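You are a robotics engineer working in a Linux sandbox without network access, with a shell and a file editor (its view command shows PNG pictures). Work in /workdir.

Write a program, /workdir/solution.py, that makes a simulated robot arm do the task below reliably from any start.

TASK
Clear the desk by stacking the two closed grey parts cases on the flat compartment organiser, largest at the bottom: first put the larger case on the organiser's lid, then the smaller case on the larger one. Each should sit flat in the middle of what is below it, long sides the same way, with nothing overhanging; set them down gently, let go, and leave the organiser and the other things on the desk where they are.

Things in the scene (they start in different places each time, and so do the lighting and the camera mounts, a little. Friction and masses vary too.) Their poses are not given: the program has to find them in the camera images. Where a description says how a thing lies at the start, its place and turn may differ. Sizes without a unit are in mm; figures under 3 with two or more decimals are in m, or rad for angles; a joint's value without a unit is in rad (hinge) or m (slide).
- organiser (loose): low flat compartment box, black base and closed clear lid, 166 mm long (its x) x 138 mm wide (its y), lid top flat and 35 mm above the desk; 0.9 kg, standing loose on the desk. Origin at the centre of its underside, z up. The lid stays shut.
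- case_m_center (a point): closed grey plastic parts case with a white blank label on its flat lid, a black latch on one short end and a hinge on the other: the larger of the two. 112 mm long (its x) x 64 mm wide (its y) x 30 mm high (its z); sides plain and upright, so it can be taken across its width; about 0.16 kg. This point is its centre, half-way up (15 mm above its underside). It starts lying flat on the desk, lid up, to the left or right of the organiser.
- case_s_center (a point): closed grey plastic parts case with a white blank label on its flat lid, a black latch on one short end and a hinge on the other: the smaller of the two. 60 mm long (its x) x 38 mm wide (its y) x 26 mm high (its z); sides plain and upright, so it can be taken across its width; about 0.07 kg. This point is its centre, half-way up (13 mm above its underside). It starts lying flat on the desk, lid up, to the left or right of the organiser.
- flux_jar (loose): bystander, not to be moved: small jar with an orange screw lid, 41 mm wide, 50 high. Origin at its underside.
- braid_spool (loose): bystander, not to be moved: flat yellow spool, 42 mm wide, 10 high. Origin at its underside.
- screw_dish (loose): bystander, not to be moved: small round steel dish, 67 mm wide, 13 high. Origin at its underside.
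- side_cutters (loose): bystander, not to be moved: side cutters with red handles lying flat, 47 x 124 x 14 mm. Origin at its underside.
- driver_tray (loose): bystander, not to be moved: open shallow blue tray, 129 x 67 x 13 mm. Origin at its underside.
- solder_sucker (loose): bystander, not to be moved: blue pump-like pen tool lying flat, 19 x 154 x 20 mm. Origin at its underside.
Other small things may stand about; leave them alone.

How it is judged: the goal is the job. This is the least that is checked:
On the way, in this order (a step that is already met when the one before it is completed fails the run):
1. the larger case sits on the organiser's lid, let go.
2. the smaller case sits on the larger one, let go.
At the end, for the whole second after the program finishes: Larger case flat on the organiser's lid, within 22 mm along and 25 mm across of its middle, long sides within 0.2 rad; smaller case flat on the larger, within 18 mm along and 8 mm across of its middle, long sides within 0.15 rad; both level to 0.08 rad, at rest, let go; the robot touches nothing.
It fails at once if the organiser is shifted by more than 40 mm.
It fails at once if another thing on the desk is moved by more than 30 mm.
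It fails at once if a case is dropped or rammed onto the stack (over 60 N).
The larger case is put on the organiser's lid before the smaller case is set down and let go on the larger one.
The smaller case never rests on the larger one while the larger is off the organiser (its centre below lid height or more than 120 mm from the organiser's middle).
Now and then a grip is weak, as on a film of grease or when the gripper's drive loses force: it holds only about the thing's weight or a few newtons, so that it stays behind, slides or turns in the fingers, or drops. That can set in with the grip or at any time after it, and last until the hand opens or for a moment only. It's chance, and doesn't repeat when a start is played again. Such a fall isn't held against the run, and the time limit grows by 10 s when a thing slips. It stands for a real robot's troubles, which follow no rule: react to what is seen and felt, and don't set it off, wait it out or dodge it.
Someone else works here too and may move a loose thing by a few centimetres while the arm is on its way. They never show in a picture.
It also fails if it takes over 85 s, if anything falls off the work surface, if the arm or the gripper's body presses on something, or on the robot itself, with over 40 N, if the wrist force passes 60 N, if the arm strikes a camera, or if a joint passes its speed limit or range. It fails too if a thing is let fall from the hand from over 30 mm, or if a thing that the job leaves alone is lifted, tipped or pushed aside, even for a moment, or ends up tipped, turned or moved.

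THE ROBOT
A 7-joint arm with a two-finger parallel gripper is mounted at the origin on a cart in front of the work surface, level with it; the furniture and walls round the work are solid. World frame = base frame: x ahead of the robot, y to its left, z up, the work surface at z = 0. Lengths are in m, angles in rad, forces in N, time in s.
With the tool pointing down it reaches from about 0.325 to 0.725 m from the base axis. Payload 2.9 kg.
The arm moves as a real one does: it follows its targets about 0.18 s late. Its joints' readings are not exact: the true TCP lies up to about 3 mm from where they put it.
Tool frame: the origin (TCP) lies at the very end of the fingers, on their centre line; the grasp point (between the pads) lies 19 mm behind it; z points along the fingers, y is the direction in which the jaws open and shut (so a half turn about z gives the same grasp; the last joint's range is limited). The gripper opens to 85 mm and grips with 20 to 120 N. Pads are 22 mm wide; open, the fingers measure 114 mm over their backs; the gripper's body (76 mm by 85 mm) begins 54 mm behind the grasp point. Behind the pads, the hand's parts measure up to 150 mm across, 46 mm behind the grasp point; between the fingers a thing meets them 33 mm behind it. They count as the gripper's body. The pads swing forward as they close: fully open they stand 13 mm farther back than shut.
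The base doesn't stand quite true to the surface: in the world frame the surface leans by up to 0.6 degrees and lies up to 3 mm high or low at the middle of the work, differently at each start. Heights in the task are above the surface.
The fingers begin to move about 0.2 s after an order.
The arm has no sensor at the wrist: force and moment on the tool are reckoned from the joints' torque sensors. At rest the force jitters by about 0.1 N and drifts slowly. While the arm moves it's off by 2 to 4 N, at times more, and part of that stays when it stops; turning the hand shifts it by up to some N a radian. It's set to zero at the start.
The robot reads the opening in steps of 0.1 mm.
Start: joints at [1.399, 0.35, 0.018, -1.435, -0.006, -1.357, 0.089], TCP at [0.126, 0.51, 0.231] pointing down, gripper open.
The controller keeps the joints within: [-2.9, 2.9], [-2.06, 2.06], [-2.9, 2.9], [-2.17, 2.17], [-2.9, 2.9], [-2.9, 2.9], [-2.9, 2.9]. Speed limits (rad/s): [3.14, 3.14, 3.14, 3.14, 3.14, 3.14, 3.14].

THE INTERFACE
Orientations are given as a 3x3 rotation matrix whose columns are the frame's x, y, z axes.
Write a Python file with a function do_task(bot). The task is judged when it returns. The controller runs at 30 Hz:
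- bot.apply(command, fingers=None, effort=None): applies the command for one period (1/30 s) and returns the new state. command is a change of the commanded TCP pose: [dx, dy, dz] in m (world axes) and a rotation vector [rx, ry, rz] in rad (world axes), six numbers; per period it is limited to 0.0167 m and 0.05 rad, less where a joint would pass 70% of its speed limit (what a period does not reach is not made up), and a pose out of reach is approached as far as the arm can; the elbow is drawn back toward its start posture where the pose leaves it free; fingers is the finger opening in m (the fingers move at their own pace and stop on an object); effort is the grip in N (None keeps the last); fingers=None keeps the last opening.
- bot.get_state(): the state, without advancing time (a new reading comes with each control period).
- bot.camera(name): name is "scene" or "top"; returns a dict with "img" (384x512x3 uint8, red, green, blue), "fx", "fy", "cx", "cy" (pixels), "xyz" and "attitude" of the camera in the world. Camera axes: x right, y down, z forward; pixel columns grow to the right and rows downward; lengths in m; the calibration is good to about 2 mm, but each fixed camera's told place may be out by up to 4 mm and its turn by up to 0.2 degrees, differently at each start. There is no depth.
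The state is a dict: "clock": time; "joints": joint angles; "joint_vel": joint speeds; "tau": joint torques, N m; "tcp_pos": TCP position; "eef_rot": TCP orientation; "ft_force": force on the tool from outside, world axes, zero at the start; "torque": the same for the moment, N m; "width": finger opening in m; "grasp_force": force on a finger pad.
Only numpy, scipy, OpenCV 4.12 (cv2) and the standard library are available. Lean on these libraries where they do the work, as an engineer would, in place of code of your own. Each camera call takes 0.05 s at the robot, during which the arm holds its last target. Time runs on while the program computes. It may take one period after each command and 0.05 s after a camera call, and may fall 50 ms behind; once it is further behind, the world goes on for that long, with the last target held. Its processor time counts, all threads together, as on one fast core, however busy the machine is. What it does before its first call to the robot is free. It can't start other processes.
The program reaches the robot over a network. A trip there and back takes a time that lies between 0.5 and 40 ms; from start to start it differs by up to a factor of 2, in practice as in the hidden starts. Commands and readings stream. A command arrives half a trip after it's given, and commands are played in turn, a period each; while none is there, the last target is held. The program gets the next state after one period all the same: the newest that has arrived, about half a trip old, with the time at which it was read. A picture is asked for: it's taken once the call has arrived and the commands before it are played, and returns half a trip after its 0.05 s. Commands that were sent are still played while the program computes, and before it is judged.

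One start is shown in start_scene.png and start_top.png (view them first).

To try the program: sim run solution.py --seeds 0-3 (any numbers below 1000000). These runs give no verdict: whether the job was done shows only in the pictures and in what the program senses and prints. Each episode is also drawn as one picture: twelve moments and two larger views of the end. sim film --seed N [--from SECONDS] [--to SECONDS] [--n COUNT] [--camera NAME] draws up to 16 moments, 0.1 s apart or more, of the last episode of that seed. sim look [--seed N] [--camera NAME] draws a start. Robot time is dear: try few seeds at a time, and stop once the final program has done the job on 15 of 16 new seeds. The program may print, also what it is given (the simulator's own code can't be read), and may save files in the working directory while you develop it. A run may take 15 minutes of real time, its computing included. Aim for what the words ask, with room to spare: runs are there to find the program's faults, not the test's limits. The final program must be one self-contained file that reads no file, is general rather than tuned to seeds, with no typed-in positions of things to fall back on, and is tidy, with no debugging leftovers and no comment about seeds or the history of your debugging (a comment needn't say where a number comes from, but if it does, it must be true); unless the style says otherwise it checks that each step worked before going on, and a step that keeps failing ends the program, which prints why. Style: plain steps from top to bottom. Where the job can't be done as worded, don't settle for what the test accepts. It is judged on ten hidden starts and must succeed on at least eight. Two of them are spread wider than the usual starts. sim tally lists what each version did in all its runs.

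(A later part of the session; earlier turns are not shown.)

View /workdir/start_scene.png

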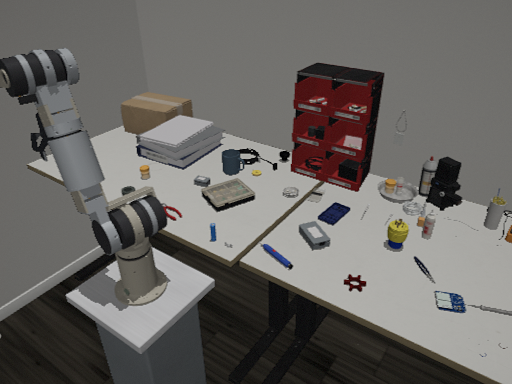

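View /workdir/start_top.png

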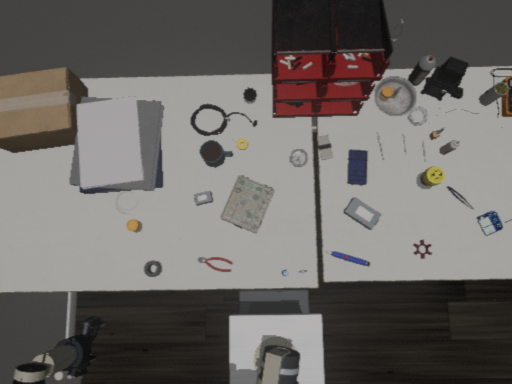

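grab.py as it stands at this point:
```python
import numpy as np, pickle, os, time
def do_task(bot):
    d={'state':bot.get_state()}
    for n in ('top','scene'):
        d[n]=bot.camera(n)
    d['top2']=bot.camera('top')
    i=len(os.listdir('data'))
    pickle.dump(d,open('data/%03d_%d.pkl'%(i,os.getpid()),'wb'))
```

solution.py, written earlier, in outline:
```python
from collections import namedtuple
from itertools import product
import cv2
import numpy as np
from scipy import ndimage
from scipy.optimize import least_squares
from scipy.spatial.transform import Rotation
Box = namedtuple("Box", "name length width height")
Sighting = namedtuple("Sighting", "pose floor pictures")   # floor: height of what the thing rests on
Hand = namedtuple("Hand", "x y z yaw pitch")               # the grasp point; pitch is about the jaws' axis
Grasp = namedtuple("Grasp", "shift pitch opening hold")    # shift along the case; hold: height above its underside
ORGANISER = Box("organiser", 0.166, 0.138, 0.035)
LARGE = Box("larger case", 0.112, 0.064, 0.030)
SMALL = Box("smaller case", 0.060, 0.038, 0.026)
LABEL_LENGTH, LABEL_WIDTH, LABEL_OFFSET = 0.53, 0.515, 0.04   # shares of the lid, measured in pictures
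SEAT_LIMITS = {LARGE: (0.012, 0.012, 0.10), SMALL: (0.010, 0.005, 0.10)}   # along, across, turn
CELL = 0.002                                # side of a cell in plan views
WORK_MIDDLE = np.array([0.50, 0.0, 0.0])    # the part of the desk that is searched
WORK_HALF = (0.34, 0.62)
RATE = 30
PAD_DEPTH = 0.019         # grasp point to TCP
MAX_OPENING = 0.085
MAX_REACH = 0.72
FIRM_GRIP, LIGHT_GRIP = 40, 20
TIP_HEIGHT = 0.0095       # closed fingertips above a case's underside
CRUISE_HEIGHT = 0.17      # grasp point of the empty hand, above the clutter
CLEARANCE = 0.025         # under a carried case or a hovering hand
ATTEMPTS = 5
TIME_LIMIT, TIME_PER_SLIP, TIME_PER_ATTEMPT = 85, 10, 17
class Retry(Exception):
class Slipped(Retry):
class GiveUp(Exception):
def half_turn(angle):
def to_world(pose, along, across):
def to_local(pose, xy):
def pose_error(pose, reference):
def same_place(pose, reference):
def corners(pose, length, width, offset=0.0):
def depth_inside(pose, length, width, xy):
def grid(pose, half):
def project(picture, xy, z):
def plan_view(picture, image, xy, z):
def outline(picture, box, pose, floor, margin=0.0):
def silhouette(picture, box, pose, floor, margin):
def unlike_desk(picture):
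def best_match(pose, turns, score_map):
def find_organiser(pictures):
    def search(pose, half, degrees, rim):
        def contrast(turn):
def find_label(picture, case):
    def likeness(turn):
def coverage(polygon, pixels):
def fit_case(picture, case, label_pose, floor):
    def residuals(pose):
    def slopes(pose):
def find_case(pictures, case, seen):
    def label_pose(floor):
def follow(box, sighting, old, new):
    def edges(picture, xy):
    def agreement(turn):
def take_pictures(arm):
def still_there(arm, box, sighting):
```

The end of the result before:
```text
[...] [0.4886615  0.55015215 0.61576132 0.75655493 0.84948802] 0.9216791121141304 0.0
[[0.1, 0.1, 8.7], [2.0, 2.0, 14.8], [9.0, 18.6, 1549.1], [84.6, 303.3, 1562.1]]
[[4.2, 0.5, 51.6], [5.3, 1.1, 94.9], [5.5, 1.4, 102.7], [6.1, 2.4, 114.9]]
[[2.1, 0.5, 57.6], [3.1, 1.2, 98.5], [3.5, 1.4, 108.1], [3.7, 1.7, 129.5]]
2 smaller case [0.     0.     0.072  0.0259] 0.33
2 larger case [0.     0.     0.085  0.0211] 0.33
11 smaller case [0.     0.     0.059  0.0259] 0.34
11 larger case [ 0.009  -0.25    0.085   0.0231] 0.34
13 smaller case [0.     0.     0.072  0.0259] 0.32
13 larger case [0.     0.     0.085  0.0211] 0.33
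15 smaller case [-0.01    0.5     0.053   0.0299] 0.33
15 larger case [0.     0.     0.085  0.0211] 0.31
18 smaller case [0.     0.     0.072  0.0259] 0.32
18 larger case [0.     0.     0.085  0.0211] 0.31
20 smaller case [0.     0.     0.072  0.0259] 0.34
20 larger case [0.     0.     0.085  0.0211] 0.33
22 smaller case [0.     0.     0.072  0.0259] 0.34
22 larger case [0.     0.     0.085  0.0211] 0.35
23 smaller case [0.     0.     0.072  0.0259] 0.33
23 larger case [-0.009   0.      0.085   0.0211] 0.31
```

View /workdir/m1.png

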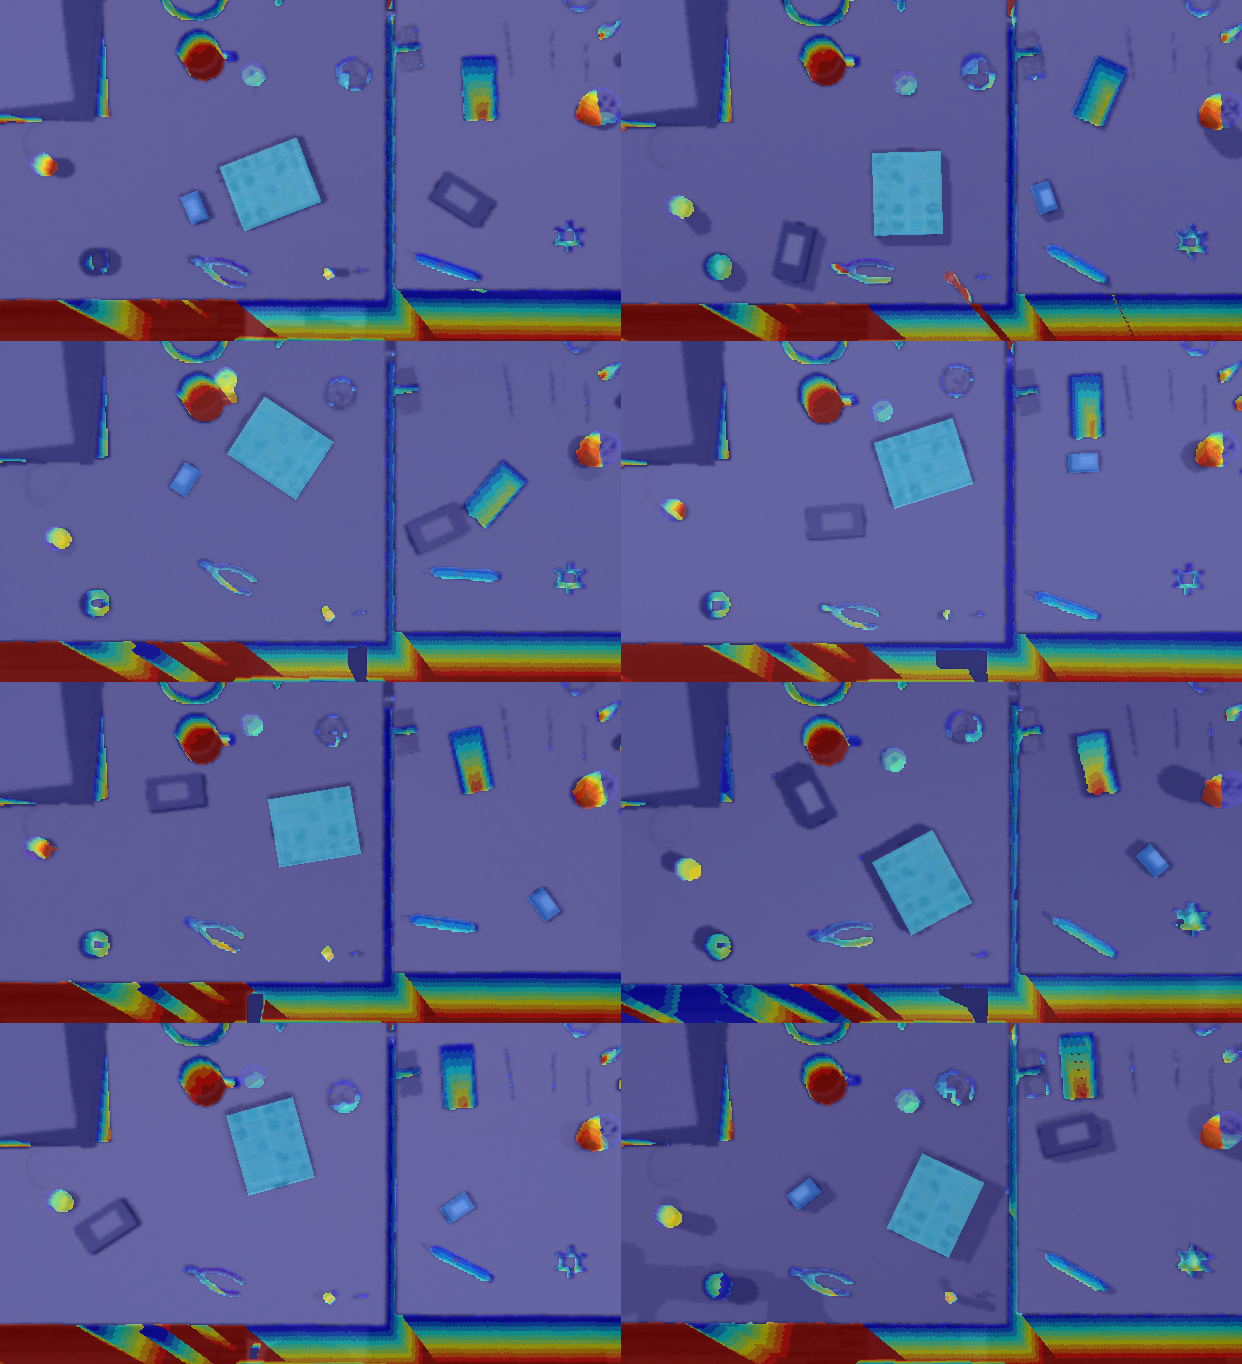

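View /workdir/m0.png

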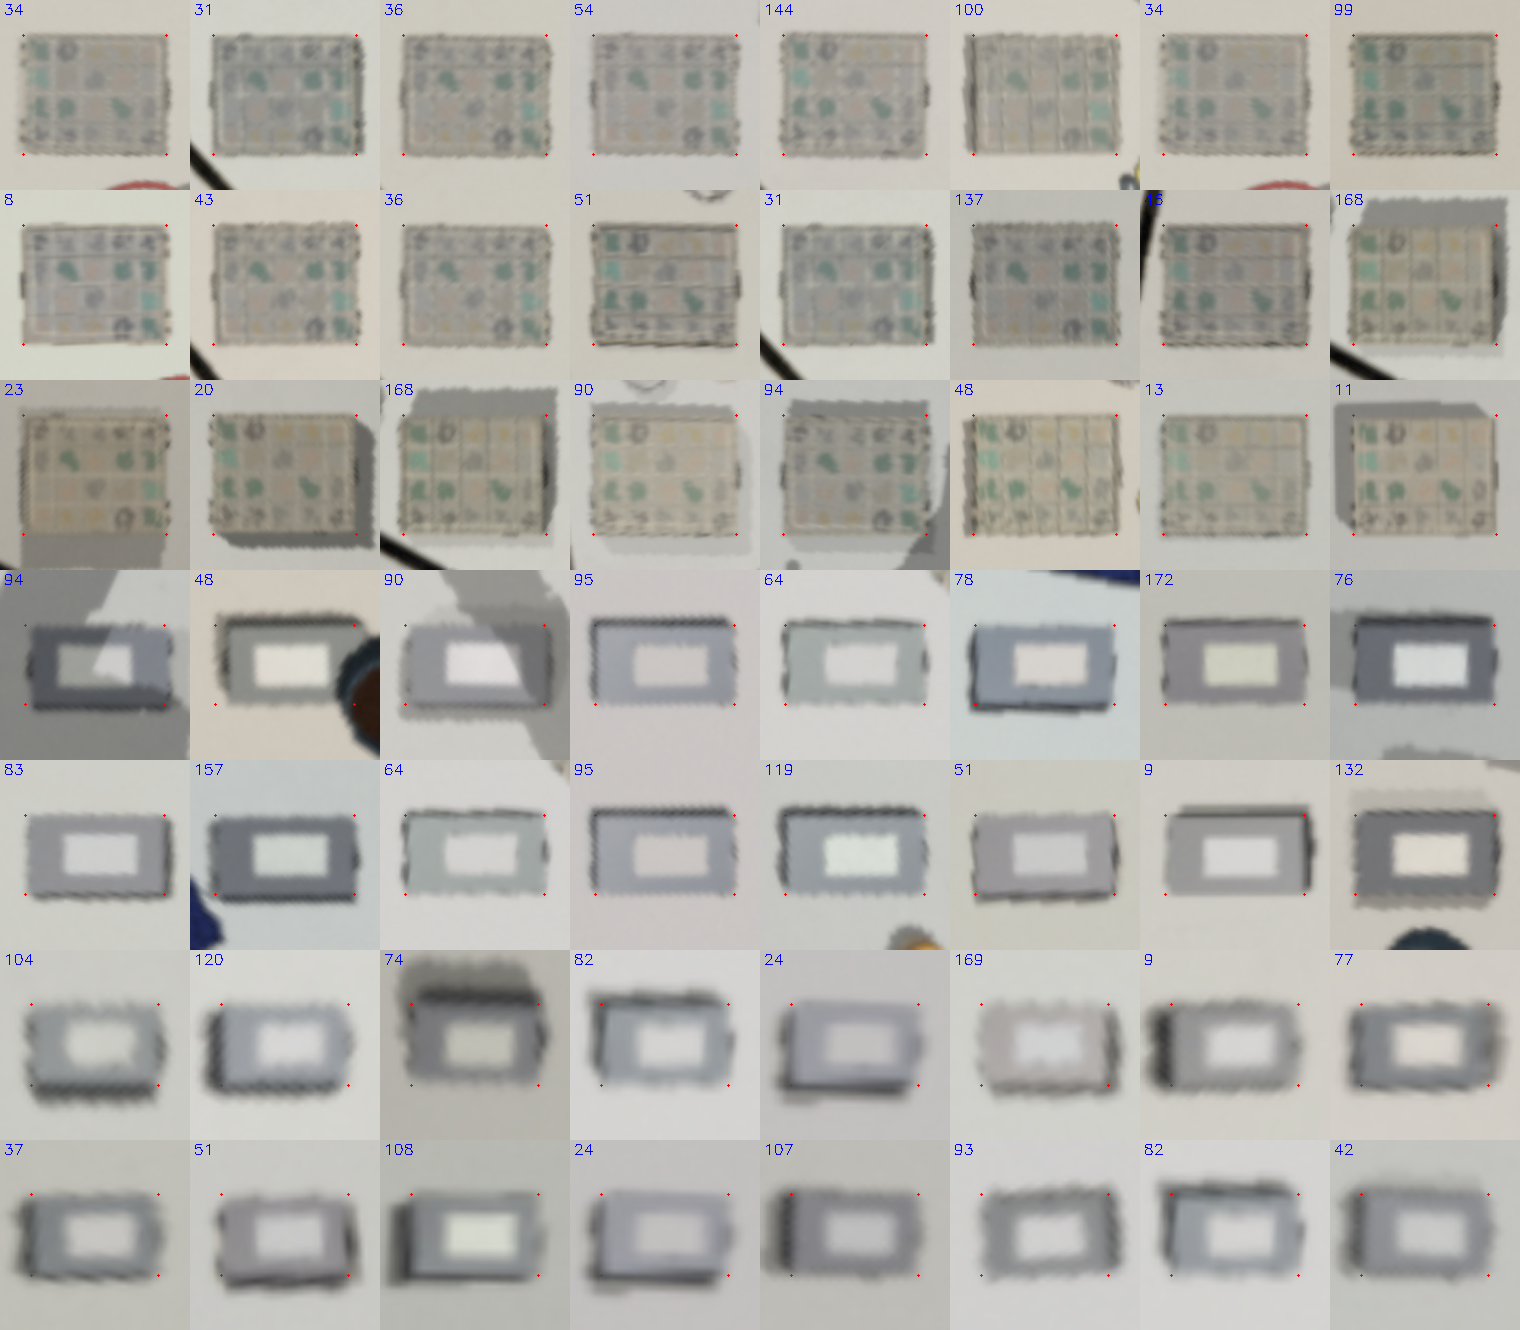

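```bash
cd /workdir; cat > t7.py <<'E'
import solution as S, pickle, numpy as np, cv2
T=pickle.load(open('tops.pkl','rb'));o=[];sh=[]
for s in range(184):
    c=T[s];u=S.unlike_desk(c)
    f=lambda p,h,z:[np.median(S.plan_view(c,a,S.grid(np.array(p),h),z)) for a in u[:2]]
    o.append(f([.72,.435,0],(.04,.008),.05)+f([.72,.55,0],(.04,.03),.08))
    xy=S.grid(np.array([.45,0.1,0]),(.15,.4));a,b,t=[S.plan_view(c,k,xy,0) for k in u];m=(a<-.12)&(t<.03)&(b<.06)
    if m.sum()>1500: sh.append((s,m.sum(),np.median(a[m]).round(2),np.percentile(b[m],[50,75]).round(3)))
print(np.percentile(o,[0,5,25,50,95,100],axis=0).round(3))
for x in sh[:25]:print(x)
E
python3 t7.py
cat > mkdev.sh <<'E'
#!/bin/bash
# development build: the solution plus a recorder, and optional extra code
cat solution.py > dev.py
cat >> dev.py <<'P'

import pickle, os, time
_do = do_task
_bm = best_match
_log = {'s': [], 'pics': [], 'ev': []}
class _Rec:
    def __init__(s, b): s.b = b
    def get_state(s): return s.b.get_state()
    def apply(s, c, **k):
        st = s.b.apply(c, **k); _log['s'].append((st, k)); return st
    def camera(s, n):
        p = s.b.camera(n); _log['pics'].append((s.b.get_state()['clock'], n, p)); return p
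def _now(): return _log['s'][-1][0]['clock'] if _log['s'] else 0
def _trace(name, fmt):
    f = globals()[name]
    def g(*a, **k):
        r = f(*a, **k); print('  [%.1f] %s %s' % (_now(), name, fmt(r, a))); return r
    globals()[name] = g
def best_match(p, t, f):
    r = _bm(p, t, f); _log['last'] = r[0]; return r
_trace('follow', lambda r, a: '%s %.2f %s' % (a[0].name, _log['last'], None if r is None else np.round(pose_error(r, a[1].pose) * 1e3).tolist()))
_trace('survey', lambda r, a: ' '.join('%s %s@%.0f' % (b.name[:3], np.round(s.pose, 3).tolist(), s.floor * 1e3) for b, s in r.items()) + ' offset %s' % np.round(a[0].offset * 1e3, 1))
_trace('plan_grasp', lambda r, a: np.round(r, 3).tolist())
_trace('grip', lambda r, a: 'w %.1f f %.0f' % (a[0].state['width'] * 1e3, a[0].state['grasp_force']))
_trace('set_down', lambda r, a: 'dz %.1f' % ((a[0].hand.z - a[2].z) * 1e3))
def do_task(bot):
    try: _do(_Rec(bot))
    finally: pickle.dump(_log, open('logs/%d_%d.pkl' % (time.time(), os.getpid()), 'wb'))
P
[ -n "$1" ] && cat $1 >> dev.py
exit 0
E
chmod +x mkdev.sh; mkdir -p logs; ./mkdev.sh; time sim run dev.py --seeds 0-3
```

```text
[[-0.648  0.007 -0.109  0.004]
 [-0.61   0.012 -0.101  0.009]
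 [-0.54   0.028 -0.05   0.023]
 [-0.497  0.033 -0.006  0.025]
 [-0.41   0.055  0.048  0.047]
 [-0.354  0.091  0.064  0.074]]
(4, np.int64(1865), np.float32(-0.3), array([0.035, 0.039]))
(5, np.int64(1597), np.float32(-0.29), array([0.014, 0.031]))
(6, np.int64(2476), np.float32(-0.26), array([0.029, 0.049]))
(8, np.int64(2088), np.float32(-0.22), array([0.032, 0.035]))
(9, np.int64(1674), np.float32(-0.25), array([0.027, 0.03 ]))
(10, np.int64(1917), np.float32(-0.17), array([0.042, 0.05 ]))
(11, np.int64(2992), np.float32(-0.33), array([0.005, 0.027]))
(15, np.int64(1634), np.float32(-0.22), array([0.015, 0.019]))
(17, np.int64(1580), np.float32(-0.3), array([0.035, 0.039]))
(20, np.int64(1980), np.float32(-0.34), array([0.021, 0.048]))
(21, np.int64(2209), np.float32(-0.25), array([0.025, 0.036]))
(22, np.int64(1738), np.float32(-0.32), array([0.035, 0.04 ]))
(23, np.int64(6189), np.float32(-0.28), array([0.004, 0.007]))
(25, np.int64(4197), np.float32(-0.25), array([0.007, 0.018]))
(26, np.int64(2130), np.float32(-0.24), array([0.031, 0.044]))
(30, np.int64(1712), np.float32(-0.28), array([0.037, 0.044]))
(31, np.int64(1570), np.float32(-0.29), array([0.017, 0.025]))
(33, np.int64(1827), np.float32(-0.26), array([0.022, 0.029]))
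(34, np.int64(2601), np.float32(-0.26), array([0.016, 0.03 ]))
(35, np.int64(2076), np.float32(-0.22), array([0.028, 0.034]))
(38, np.int64(1672), np.float32(-0.25), array([0.018, 0.027]))
(40, np.int64(2197), np.float32(-0.23), array([0.033, 0.039]))
(42, np.int64(2259), np.float32(-0.27), array([0.019, 0.027]))
(44, np.int64(2442), np.float32(-0.31), array([0.016, 0.05 ]))
(45, np.int64(3452), np.float32(-0.35), array([0.005, 0.021]))
seed 0: ran (43.21 s, 4.64 s of it while the program computed)
  peaks (forces smoothed over 0.04 s; joint_speed as a share of its limit): {'wrist_N': 7.82, 'joint_speed': 0.57}
  printed:
      [0.2] survey org [0.502, 0.054, 1.161]@0 sma [0.442, 0.332, 0.318]@0 lar [0.543, -0.377, 5.736]@0 offset [0. 0. 0.]
      [0.2] plan_grasp [0.0, 0.0, 0.085, 0.021]
      [7.7] follow larger case 0.32 None
      [7.7] follow larger case 0.79 [0.0, 0.0, 0.0]
      [11.2] grip w 63.1 f 49
      [16.2] follow organiser 0.26 None
      [16.2] follow organiser 0.75 [0.0, 0.0, 0.0]
      [19.5] set_down dz 2.2
      [23.0] survey org [0.5, 0.055, 1.143]@0 sma [0.442, 0.332, 0.319]@0 lar [0.507, 0.052, 1.166]@35 offset [0. 0. 0.]
    23.0 s: the larger case is on the organiser, off its middle by -0.2 mm along, -7.2 mm across, 0.023 rad
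      [23.0] plan_grasp [0.0, 0.0, 0.072, 0.026]
      [27.9] follow smaller case 0.48 [24.0, 26.0, -400.0]
      [27.9] follow smaller case 0.78 [0.0, 0.0, 0.0]
      [31.0] grip w 37.2 f 41
      [33.9] follow larger case 0.39 [20.0, -32.0, -400.0]
      [33.9] follow larger case 0.71 [-2.0, 0.0, 0.0]
      [37.6] set_down dz -1.1
      [41.0] follow larger case 0.72 [0.0, 0.0, 0.0]
      [41.0] survey org [0.5, 0.055, 1.143]@0 sma [0.505, 0.053, 1.16]@65 lar [0.507, 0.052, 1.166]@35 offset [-4.8  2.1  0. ]
    41.0 s: the smaller case is on the larger case, off its middle by 0.5 mm along, 2.1 mm across, -0.006 rad
    done
seed 1: ran (42.43 s, 4.67 s of it while the program computed)
  peaks (forces smoothed over 0.04 s; joint_speed as a share of its limit): {'wrist_N': 15.41, 'joint_speed': 0.24}
  printed:
      [0.2] survey org [0.398, 0.136, 2.897]@0 sma [0.404, 0.398, 1.109]@0 lar [0.512, -0.301, 1.191]@0 offset [0. 0. 0.]
      [0.2] plan_grasp [0.0, 0.0, 0.085, 0.021]
      [8.1] follow larger case 0.34 [-32.0, -12.0, -50.0]
      [8.1] follow larger case 0.82 [0.0, 0.0, 0.0]
      [11.6] grip w 63.1 f 50
      [15.6] follow organiser 0.56 [0.0, -0.0, 0.0]
      [15.6] follow organiser 0.77 [0.0, -0.0, 0.0]
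      [18.9] set_down dz 2.4
      [22.2] survey org [0.398, 0.136, 2.897]@0 sma [0.404, 0.398, 1.109]@0 lar [0.402, 0.141, 2.905]@35 offset [0. 0. 0.]
    22.2 s: the larger case is on the organiser, off its middle by -2.2 mm along, -5.7 mm across, 0.008 rad
      [22.2] plan_grasp [0.0, 0.0, 0.072, 0.026]
      [26.9] follow smaller case 0.70 [-2.0, 0.0, 50.0]
      [26.9] follow smaller case 0.80 [-2.0, 0.0, 0.0]
      [30.0] grip w 37.1 f 41
      [33.5] follow larger case 0.35 [0.0, -0.0, 0.0]
      [33.5] follow larger case 0.77 [0.0, -0.0, 0.0]
      [37.0] set_down dz 0.1
      [40.2] follow larger case 0.68 [0.0, -0.0, 0.0]
      [40.2] survey org [0.398, 0.136, 2.897]@0 sma [0.406, 0.139, 2.911]@65 lar [0.402, 0.141, 2.905]@35 offset [-1.4 -5.6  0. ]
    40.2 s: the smaller case is on the larger case, off its middle by -4.5 mm along, 1.4 mm across, 0.006 rad
    done
seed 2: ran (70.71 s, 7.13 s of it while the program computed)
  peaks (forces smoothed over 0.04 s; joint_speed as a share of its limit): {'wrist_N': 17.28, 'joint_speed': 0.29}; upsets: ['case_m was moved 19 mm at 5.7 s']
  printed:
      [0.2] survey org [0.472, 0.08, 1.937]@0 sma [0.425, 0.232, 3.541]@0 lar [0.44, -0.298, 1.006]@0 offset [0. 0. 0.]
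      [0.2] plan_grasp [0.0, 0.0, 0.085, 0.021]
      [8.3] follow larger case 0.27 None
      [8.3] follow larger case 0.75 [0.0, -18.0, 0.0]
    the larger case is hidden or has moved: looking again
      [11.1] plan_grasp [0.0, 0.0, 0.085, 0.021]
      [14.8] follow larger case 0.36 [-2.0, 0.0, 0.0]
      [14.8] follow larger case 0.81 [0.0, 0.0, 0.0]
      [18.2] grip w 63.9 f 5
    19.6 s: the larger case slipped out of the fingers
      [25.5] survey org [0.472, 0.08, 1.937]@0 sma [0.425, 0.232, 3.542]@0 lar [0.456, -0.306, 1.016]@0 offset [0. 0. 0.]
      [25.5] plan_grasp [0.0, 0.0, 0.085, 0.021]
      [33.6] follow larger case 0.38 [2.0, -2.0, 50.0]
      [33.6] follow larger case 0.80 [0.0, 0.0, 0.0]
      [37.1] grip w 63.0 f 49
      [40.3] follow organiser 0.39 [0.0, -0.0, 0.0]
      [40.3] follow organiser 0.78 [0.0, -0.0, 0.0]
      [43.4] set_down dz 3.1
      [48.1] survey org [0.472, 0.08, 1.937]@0 sma [0.425, 0.232, 3.541]@0 lar [0.478, 0.08, 1.944]@35 offset [0. 0. 0.]
    48.1 s: the larger case is on the organiser, off its middle by -2.1 mm along, -5.8 mm across, 0.007 rad
      [48.1] plan_grasp [0.0, 0.0, 0.072, 0.026]
      [53.1] follow smaller case 0.53 [-26.0, -26.0, -50.0]
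      [53.1] follow smaller case 0.93 [-0.0, 0.0, 0.0]
      [56.2] grip w 37.1 f 41
      [60.0] follow larger case 0.47 [-48.0, 46.0, -50.0]
      [60.0] follow larger case 0.74 [0.0, -0.0, 0.0]
      [63.9] set_down dz -1.4
      [68.5] follow larger case 0.74 [0.0, -0.0, 0.0]
      [68.5] survey org [0.472, 0.08, 1.937]@0 sma [0.477, 0.078, 1.937]@65 lar [0.478, 0.08, 1.944]@35 offset [-5.4 -2.1  0. ]
    68.5 s: the smaller case is on the larger case, off its middle by -1.9 mm along, 2.2 mm across, -0.007 rad
    done
seed 3: ran (51.28 s, 5.51 s of it while the program computed)
  peaks (forces smoothed over 0.04 s; joint_speed as a share of its limit): {'wrist_N': 9.6, 'joint_speed': 0.34}; upsets: ['case_m was moved 25 mm at 4.4 s']
  printed:
      [0.2] survey org [0.416, 0.066, 2.016]@0 sma [0.357, 0.4, 2.429]@0 lar [0.519, -0.3, 5.419]@0 offset [0. 0. 0.]
      [0.2] plan_grasp [0.0, 0.0, 0.085, 0.021]
      [7.3] follow larger case 0.41 [-30.0, 46.0, 400.0]
      [7.3] follow larger case 0.82 [-26.0, 4.0, 0.0]
    the larger case is hidden or has moved: looking again
      [10.2] plan_grasp [0.0, 0.0, 0.085, 0.021]
      [13.9] follow larger case 0.30 None
      [13.9] follow larger case 0.79 [0.0, 0.0, 0.0]
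      [17.4] grip w 63.0 f 49
      [20.5] follow organiser 0.42 [0.0, -0.0, 0.0]
      [20.5] follow organiser 0.76 [0.0, -0.0, 0.0]
      [24.0] set_down dz 0.5
      [28.6] survey org [0.416, 0.066, 2.016]@0 sma [0.357, 0.4, 2.428]@0 lar [0.414, 0.067, 5.158]@35 offset [0. 0. 0.]
    28.6 s: the larger case is on the organiser, off its middle by 1.2 mm along, 1.1 mm across, 0.000 rad
      [28.6] plan_grasp [0.0, 0.0, 0.072, 0.026]
      [34.8] follow smaller case 0.45 [-0.0, -10.0, -400.0]
      [34.8] follow smaller case 0.53 [0.0, 4.0, 0.0]
      [37.9] grip w 37.0 f 43
      [40.9] follow larger case 0.33 None
      [40.9] follow larger case 0.79 [0.0, 0.0, 0.0]
      [44.5] set_down dz -0.5
      [49.0] follow larger case 0.74 [0.0, 0.0, 0.0]
      [49.0] survey org [0.416, 0.066, 2.016]@0 sma [0.413, 0.071, 5.126]@65 lar [0.414, 0.067, 5.158]@35 offset [1.  0.5 0. ]
    49.0 s: the smaller case is on the larger case, off its middle by -4.8 mm along, 0.5 mm across, -0.032 rad
    done
seed 0 drawn, picture: /workdir/pics/film_29_0.png
seed 1 drawn, picture: /workdir/pics/film_29_1.png
seed 2 drawn, picture: /workdir/pics/film_29_2.png
seed 3 drawn, picture: /workdir/pics/film_29_3.png
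4 run

real	1m39.963s
user	0m0.020s
sys	0m0.004s
```

View /workdir/pics/film_29_2.png

```bash
cd /workdir; cat > l.py <<'E'
import pickle,glob,numpy as np,sys
def logs(n): 
    L=[pickle.load(open(f,'rb')) for f in sorted(glob.glob('logs/*'))[-n:]]; return L
def show(l,a,b,k=2):
    for s,kw in [x for x in l['s'] if a<=x[0]['clock']<=b][::k]: print(round(s['clock'],2),np.round(s['tcp_pos']*1e3,1),np.round(s['ft_force'],1),np.round(s['torque'],2),round(s['width']*1e3,1),round(s['grasp_force'],1),kw)
E
python3 -c "
from l import *
for l in logs(4):
    T=l['s'][-1][0]['clock'];V=np.array([s['joint_vel'] for s,_ in l['s']]);Q=np.array([s['joints'] for s,_ in l['s']]);i=abs(V).max(1).argmax();print(T,abs(V).max(0).round(2),l['s'][i][0]['clock'],Q.min(0).round(2),Q.max(0).round(2))
    if T>65: show(l,17.3,20)
"
```

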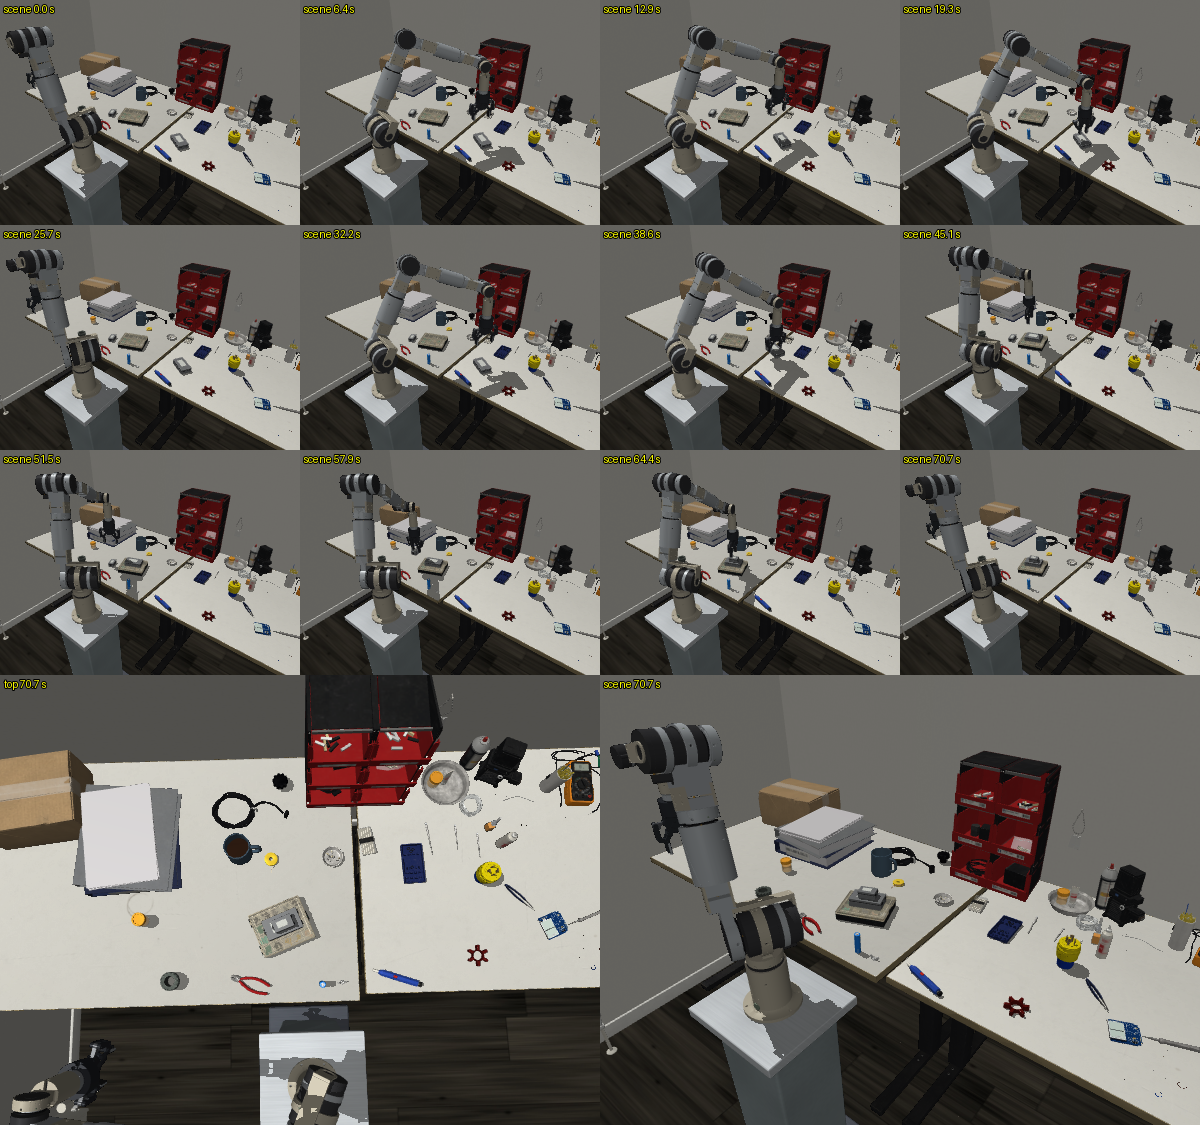

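```text
40.9917 [0.8  0.29 0.37 0.47 0.15 0.5  1.78] 32.6917 [-0.58  0.31 -0.25 -1.78 -0.13 -1.36 -0.98] [ 1.4   0.86  0.32 -1.1   0.16 -0.87  0.41]
40.2167 [0.66 0.32 0.42 0.46 0.16 0.56 0.76] 32.075 [-0.46  0.2  -0.41 -2.04 -0.11 -1.36 -0.25] [ 1.4   0.73  0.4  -1.23  0.25 -0.78  1.49]
49.0333 [0.94 0.34 0.33 0.55 0.14 0.57 1.07] 19.15 [-0.43  0.2  -0.35 -1.99 -0.12 -1.36  0.09] [ 1.4   0.7   0.41 -1.28  0.21 -0.78  1.63]
68.5 [0.72 0.3  0.47 0.31 0.16 0.53 0.92] 58.3417 [-0.51  0.28 -0.49 -1.85 -0.17 -1.36  0.09] [ 1.4   0.66  0.59 -1.4   0.27 -0.77  1.65]
17.32 [ 456.3 -307.8    6.4] [-2.1  0.7  0.5] [-0.01 -0.06  0.05] 84.9 0.0 {}
17.38 [ 456.3 -307.8    5.4] [-2.3  0.7  0.6] [ 0.01 -0.05  0.07] 84.9 0.0 {}
17.45 [ 456.3 -307.8    4.3] [-2.   0.8  0. ] [-0.03 -0.08  0.04] 84.9 0.0 {}
17.52 [ 456.3 -307.7    3.4] [-1.7  0.5 -0.1] [-0.03 -0.08  0.04] 84.9 0.0 {}
17.58 [ 456.3 -307.7    2.8] [-1.9  0.4  0. ] [-0.01 -0.07  0.07] 84.9 0.0 {'fingers': 0.0, 'effort': 40}
17.65 [ 456.3 -307.7    2.5] [-1.6  0.5  0. ] [-0.02 -0.07  0.06] 84.9 0.0 {'fingers': 0.0, 'effort': 40}
17.72 [ 456.3 -307.8    2.4] [-1.8  0.5  0.1] [-0.02 -0.06  0.04] 84.9 0.0 {'fingers': 0.0, 'effort': 40}
17.78 [ 456.4 -307.8    2.3] [-1.9  0.5  0.1] [-0.02 -0.06  0.05] 82.6 0.0 {'fingers': 0.0, 'effort': 40}
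17.85 [ 456.3 -307.7    2.2] [-1.8  0.4  0.1] [-0.   -0.07  0.05] 73.9 0.0 {'fingers': 0.0, 'effort': 40}
17.92 [ 455.  -307.     2.1] [-3.4  1.3  0.2] [0.15 0.24 0.01] 64.6 0.7 {'fingers': 0.0, 'effort': 40}
17.98 [ 456.2 -307.8    2.4] [-0.7  0.4  7.1] [ 0.09 -0.05 -0.02] 63.0 48.7 {'fingers': 0.0, 'effort': 40}
18.05 [ 456.2 -307.8    2.4] [-0.9  0.2  5.6] [ 0.04 -0.09  0.02] 63.0 48.5 {'fingers': 0.0, 'effort': 40}
18.12 [ 456.3 -307.8    2.2] [-0.8  0.4  3.1] [-0.   -0.05  0.  ] 63.0 48.5 {'fingers': 0.0, 'effort': 40}
18.18 [ 456.3 -307.8    1.9] [-1.6  0.7 -0. ] [-0.1  -0.08  0.02] 63.6 20.8 {'fingers': 0.0, 'effort': 40}
18.25 [ 456.3 -307.7    1.9] [-1.6  0.7  0.4] [-0.04 -0.    0.  ] 63.9 4.6 {'fingers': 0.0, 'effort': 40}
18.48 [ 456.4 -307.8    1.9] [-1.7  1.1  0.3] [ 0.01 -0.01 -0.  ] 64.0 3.7 {}
18.54 [ 456.4 -307.8    1.9] [-1.7  1.   0.6] [0.01 0.   0.01] 64.0 3.7 {}
18.61 [ 456.4 -307.8    1.9] [-1.7  1.1  0.6] [ 0.   -0.02  0.  ] 64.0 3.7 {}
18.68 [ 456.1 -307.6    2.1] [ 0.1 -0.2 -0.8] [-0.1  -0.2   0.02] 64.0 2.8 {}
18.74 [ 454.2 -306.5    5.6] [-0.5  1.  -2.1] [-0.2  -0.3  -0.02] 64.0 2.6 {}
18.81 [ 452.8 -305.8   12.6] [-1.4  1.6 -2.3] [-0.19 -0.22 -0.04] 63.9 2.5 {}
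18.88 [ 453.1 -306.    22.7] [-1.9  1.8 -1.7] [-0.13 -0.14 -0.02] 61.3 0.0 {}
18.94 [ 454.2 -306.7   33.6] [-1.9  1.6 -1.1] [-0.15 -0.17  0.  ] 51.5 0.0 {}
19.01 [ 454.8 -306.9   43.2] [-3.   1.5 -1.6] [-0.14 -0.23  0.06] 41.2 0.0 {'fingers': 0.085}
19.07 [ 455.5 -307.3   51. ] [-2.4  0.9 -1.7] [-0.15 -0.23  0.04] 30.6 0.0 {'fingers': 0.085}
19.14 [ 455.8 -307.5   55.6] [-2.4  1.3 -1.7] [-0.15 -0.24  0.02] 20.0 0.0 {'fingers': 0.085}
19.21 [ 455.8 -307.4   57.9] [-2.4  1.7 -1.7] [-0.15 -0.21  0.01] 15.7 0.0 {'fingers': 0.085}
19.27 [ 455.8 -307.4   58.9] [-2.3  1.5 -1.8] [-0.15 -0.21  0.02] 25.4 0.0 {'fingers': 0.085}
19.34 [ 455.9 -307.5   59.5] [-1.9  1.5 -1.7] [-0.16 -0.2  -0.  ] 35.3 0.0 {'fingers': 0.085}
19.41 [ 455.9 -307.5   59.8] [-2.   1.5 -2. ] [-0.16 -0.2  -0.  ] 45.3 0.0 {'fingers': 0.085}
19.48 [ 456.  -307.6   60.1] [-1.8  1.7 -2.1] [-0.16 -0.19 -0.02] 55.2 0.0 {'fingers': 0.085}
19.54 [ 456.1 -307.6   60.2] [-2.   1.8 -2.1] [-0.16 -0.21 -0.  ] 64.9 0.0 {'fingers': 0.085}
19.61 [ 456.2 -307.6   60.3] [-2.2  1.7 -2. ] [-0.16 -0.2   0.  ] 74.2 0.0 {}
19.68 [ 456.2 -307.7   60.4] [-2.3  1.7 -2.1] [-0.15 -0.21  0.01] 82.8 0.0 {}
19.74 [ 456.2 -307.7   60.7] [-2.1  1.5 -2.2] [-0.16 -0.19  0.  ] 84.9 0.0 {}
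19.81 [ 456.  -307.6   62. ] [-2.   1.7 -2.5] [-0.15 -0.19 -0.01] 84.9 0.0 {}
19.88 [ 456.  -307.5   65.4] [-2.1  1.5 -2.8] [-0.15 -0.22  0.02] 84.9 0.0 {}
19.94 [ 456.  -307.5   71.6] [-1.   2.2 -3. ] [-0.18 -0.17 -0.08] 84.9 0.0 {}
```

```bash
cd /workdir; python3 -c "
from l import *
from scipy.optimize import least_squares
L=logs(4);S=[s for l in L for s,_ in l['s']][::5]
P=np.array([s['tcp_pos'] for s in S]);Z=np.array([s['eef_rot'][:,2] for s in S]);Q=np.array([s['joints'] for s in S])
def f(p):
    w=P-0.3*Z-[0,0,p[0]]; return np.linalg.norm(w,axis=1)-np.sqrt(p[1]+p[2]*np.cos(Q[:,3]+p[3]))
o=least_squares(f,[.3,.32,.3,0]);print(o.x,np.std(o.fun));p=o.x
for q in(-2.17,-2.05,-1,-.6,-.3):print(q,np.sqrt(p[1]+p[2]*np.cos(q+p[3])))
for l in L:
    F=np.array([s['ft_force'] for s,_ in l['s']]);T=np.array([s['clock'] for s,_ in l['s']]);n=np.linalg.norm(F,axis=1)
    from scipy.signal import find_peaks
    print([(round(T[i],1),F[i].round(0).tolist()) for i in find_peaks(n,height=7,distance=20)[0]])
show(L[1],17.6,19.2,1)
"; sed -i 's/data\//data2\//;s/listdir(.data.)/listdir("data2")/' grab.py; mkdir -p data2; for s in 132 109 181 38 163 48 150 165; do sim run grab.py --seeds $s >/dev/null; mv data2/*.pkl data/s$s.pkl; done
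```

```text
[0.23859097 0.22550929 0.32656452 0.29882524] 0.010382369330761506
-2.17 0.3590053256992712
-2.05 0.4085621198875796
-1 0.6892258690601821
-0.6 0.733058461509177
-0.3 0.7430165459197904
[(np.float64(4.8), [3.0, -6.0, -1.0]), (np.float64(5.5), [4.0, -7.0, -1.0]), (np.float64(6.2), [3.0, -8.0, 0.0]), (np.float64(8.4), [3.0, -8.0, 2.0]), (np.float64(9.2), [3.0, -7.0, 1.0]), (np.float64(10.0), [3.0, -9.0, 2.0]), (np.float64(10.9), [3.0, -6.0, 11.0]), (np.float64(12.0), [3.0, -8.0, -5.0]), (np.float64(12.9), [3.0, -10.0, -3.0]), (np.float64(13.6), [4.0, -6.0, -3.0]), (np.float64(30.9), [4.0, -2.0, 8.0])]
[(np.float64(4.3), [-6.0, 4.0, -1.0]), (np.float64(5.7), [-3.0, 8.0, 0.0]), (np.float64(6.3), [-4.0, 8.0, -1.0]), (np.float64(7.5), [-4.0, 6.0, 2.0]), (np.float64(8.8), [-3.0, 7.0, 3.0]), (np.float64(9.9), [-4.0, 6.0, 2.0]), (np.float64(11.9), [-4.0, 7.0, 16.0]), (np.float64(12.8), [-5.0, 6.0, -1.0]), (np.float64(18.3), [-5.0, 2.0, 5.0]), (np.float64(29.8), [0.0, 1.0, 14.0]), (np.float64(36.6), [-8.0, 0.0, 11.0])]
[(np.float64(17.1), [0.0, -1.0, 15.0]), (np.float64(18.5), [3.0, -6.0, -4.0]), (np.float64(37.7), [-0.0, -2.0, 14.0]), (np.float64(44.1), [-2.0, -2.0, 7.0])]
[(np.float64(18.1), [-1.0, 1.0, 8.0]), (np.float64(37.4), [-4.0, 5.0, 17.0]), (np.float64(42.8), [-3.0, -0.0, 7.0]), (np.float64(56.0), [-3.0, -1.0, 8.0]), (np.float64(63.5), [-2.0, -0.0, 7.0])]
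17.62 [399.5 137.   43.1] [-4.8  1.8 -0.2] [-0.02  0.02 -0.07] 63.4 36.3 {}
17.65 [399.5 137.   42.8] [-4.9  1.5 -0.3] [-0.01  0.04 -0.09] 63.4 36.3 {}
17.68 [399.5 137.   42.6] [-5.   1.7 -0.5] [-0.02  0.05 -0.08] 63.4 36.3 {}
17.72 [399.4 137.   42.4] [-4.8  2.  -0.5] [-0.01  0.04 -0.05] 63.4 36.3 {}
17.75 [399.4 137.   42.1] [-4.7  2.  -0.3] [ 0.01  0.04 -0.05] 63.4 36.3 {}
17.78 [399.4 137.   41.9] [-4.7  2.4 -0.2] [-0.01  0.02 -0.04] 63.4 36.3 {}
17.82 [399.4 137.   41.6] [-4.9  2.2 -0.1] [-0.01  0.   -0.04] 63.4 36.3 {}
17.85 [399.4 137.   41.4] [-4.6  2.4  0. ] [-0.01  0.01 -0.03] 63.4 36.3 {}
17.88 [399.4 137.   41.2] [-4.6  2.3  0.1] [-0.01  0.01 -0.03] 63.4 36.3 {}
17.92 [399.4 137.   40.9] [-4.6  2.3  0. ] [-0.01  0.01 -0.04] 63.4 36.3 {}
17.95 [399.4 137.   40.7] [-4.9  2.3  0. ] [-0.    0.02 -0.05] 63.4 36.3 {}
17.98 [399.4 137.   40.5] [-5.1  2.3 -0.1] [-0.01  0.04 -0.06] 63.4 36.3 {}
18.02 [399.4 137.   40.2] [-5.1  2.3 -0. ] [-0.01  0.03 -0.05] 63.4 36.3 {}
18.05 [399.4 137.   40. ] [-5.   2.3 -0.1] [-0.03  0.03 -0.05] 63.4 36.3 {}
18.08 [399.4 137.   39.8] [-5.   2.2 -0.1] [-0.01  0.02 -0.06] 63.4 36.3 {}
18.12 [399.4 137.   39.5] [-4.6  1.9  0.5] [-0.03  0.01 -0.06] 63.4 36.3 {}
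18.15 [399.5 137.   39.3] [-4.6  1.8  0.5] [-0.05 -0.01 -0.07] 63.4 36.1 {}
18.18 [399.6 137.   39.1] [-4.6  1.8  0.7] [-0.05 -0.02 -0.07] 63.4 36.0 {}
18.22 [399.6 137.   39.1] [-5.4  1.7  3.9] [-0.14  0.12 -0.09] 63.4 36.3 {}
18.25 [399.6 137.   39. ] [-5.4  1.8  4.5] [-0.14  0.18 -0.07] 63.4 36.3 {}
18.28 [399.6 137.1  38.8] [-5.5  1.9  5.3] [-0.14  0.16 -0.07] 63.4 36.1 {'fingers': 0.085}
18.32 [399.6 137.1  38.8] [-5.5  1.7  4.4] [-0.13  0.15 -0.09] 63.4 36.1 {'fingers': 0.085}
18.35 [399.6 137.1  38.8] [-5.   1.7  3.6] [-0.1   0.1  -0.08] 63.4 36.0 {'fingers': 0.085}
18.38 [399.6 137.1  38.8] [-4.9  1.9  2.6] [-0.09  0.02 -0.07] 63.4 35.8 {'fingers': 0.085}
18.42 [399.6 137.1  38.8] [-4.8  1.7  2. ] [-0.08 -0.01 -0.09] 63.4 35.8 {'fingers': 0.085}
18.45 [399.6 137.1  38.8] [-4.7  1.7  1.7] [-0.06 -0.02 -0.09] 63.4 35.7 {'fingers': 0.085}
18.48 [399.6 137.   38.8] [-4.8  1.6  1.9] [-0.05 -0.01 -0.09] 65.7 0.0 {'fingers': 0.085}
18.52 [399.6 137.   38.8] [-4.7  1.7  1.9] [-0.03 -0.02 -0.08] 70.3 0.0 {'fingers': 0.085}
18.55 [399.7 137.1  38.9] [-4.7  1.6  1.8] [-0.04 -0.01 -0.09] 74.8 0.0 {'fingers': 0.085}
18.58 [399.7 137.1  38.9] [-4.6  1.6  1.7] [-0.05  0.   -0.08] 79.2 0.0 {'fingers': 0.085}
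18.62 [399.7 137.1  38.9] [-4.6  1.7  1.7] [-0.03 -0.01 -0.09] 83.5 0.0 {'fingers': 0.085}
18.65 [399.8 137.1  38.9] [-4.6  1.6  1.8] [-0.02 -0.01 -0.09] 84.8 0.0 {'fingers': 0.085}
18.68 [399.8 137.1  38.9] [-4.6  1.6  1.7] [-0.04 -0.01 -0.08] 84.9 0.0 {'fingers': 0.085}
18.72 [399.8 137.1  38.9] [-4.6  1.5  1.6] [-0.04 -0.01 -0.09] 84.9 0.0 {'fingers': 0.085}
18.75 [399.8 137.2  38.9] [-4.6  1.4  1.7] [-0.04  0.01 -0.09] 84.9 0.0 {'fingers': 0.085}
18.78 [399.8 137.2  38.9] [-4.7  1.5  1.6] [-0.04  0.01 -0.09] 84.9 0.0 {'fingers': 0.085}
18.82 [399.8 137.2  38.9] [-4.7  1.4  1.6] [-0.03  0.01 -0.09] 84.9 0.0 {'fingers': 0.085}
18.85 [399.8 137.2  38.9] [-4.4  1.5  1.7] [-0.03  0.01 -0.09] 84.9 0.0 {'fingers': 0.085}
18.88 [399.8 137.2  38.9] [-4.6  1.3  1.6] [-0.03  0.   -0.1 ] 84.9 0.0 {}
18.92 [399.9 137.2  39. ] [-4.6  1.3  1.6] [-0.04 -0.01 -0.1 ] 84.9 0.0 {}
18.95 [399.9 137.2  39. ] [-4.5  1.3  1.5] [-0.04  0.   -0.12] 84.9 0.0 {}
18.98 [399.9 137.2  39. ] [-4.6  1.2  1.5] [-0.05  0.   -0.12] 84.9 0.0 {}
19.02 [399.9 137.2  39.2] [-4.6  1.1  1.4] [-0.03  0.01 -0.11] 84.9 0.0 {}
19.05 [399.7 137.1  39.4] [-4.3  1.2  0.9] [-0.02  0.04 -0.11] 84.9 0.0 {}
19.08 [399.3 136.9  39.6] [-4.3  0.9  0.8] [-0.01  0.04 -0.12] 84.9 0.0 {}
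19.12 [398.9 136.7  40.1] [-4.2  1.2  0.1] [-0.    0.05 -0.1 ] 84.9 0.0 {}
19.15 [398.4 136.5  41.2] [-4.5  1.1 -0.8] [ 0.01  0.1  -0.12] 84.9 0.0 {}
19.18 [398.1 136.3  43.5] [-4.5  1.2 -0.9] [ 0.03  0.11 -0.07] 84.9 0.0 {}
```

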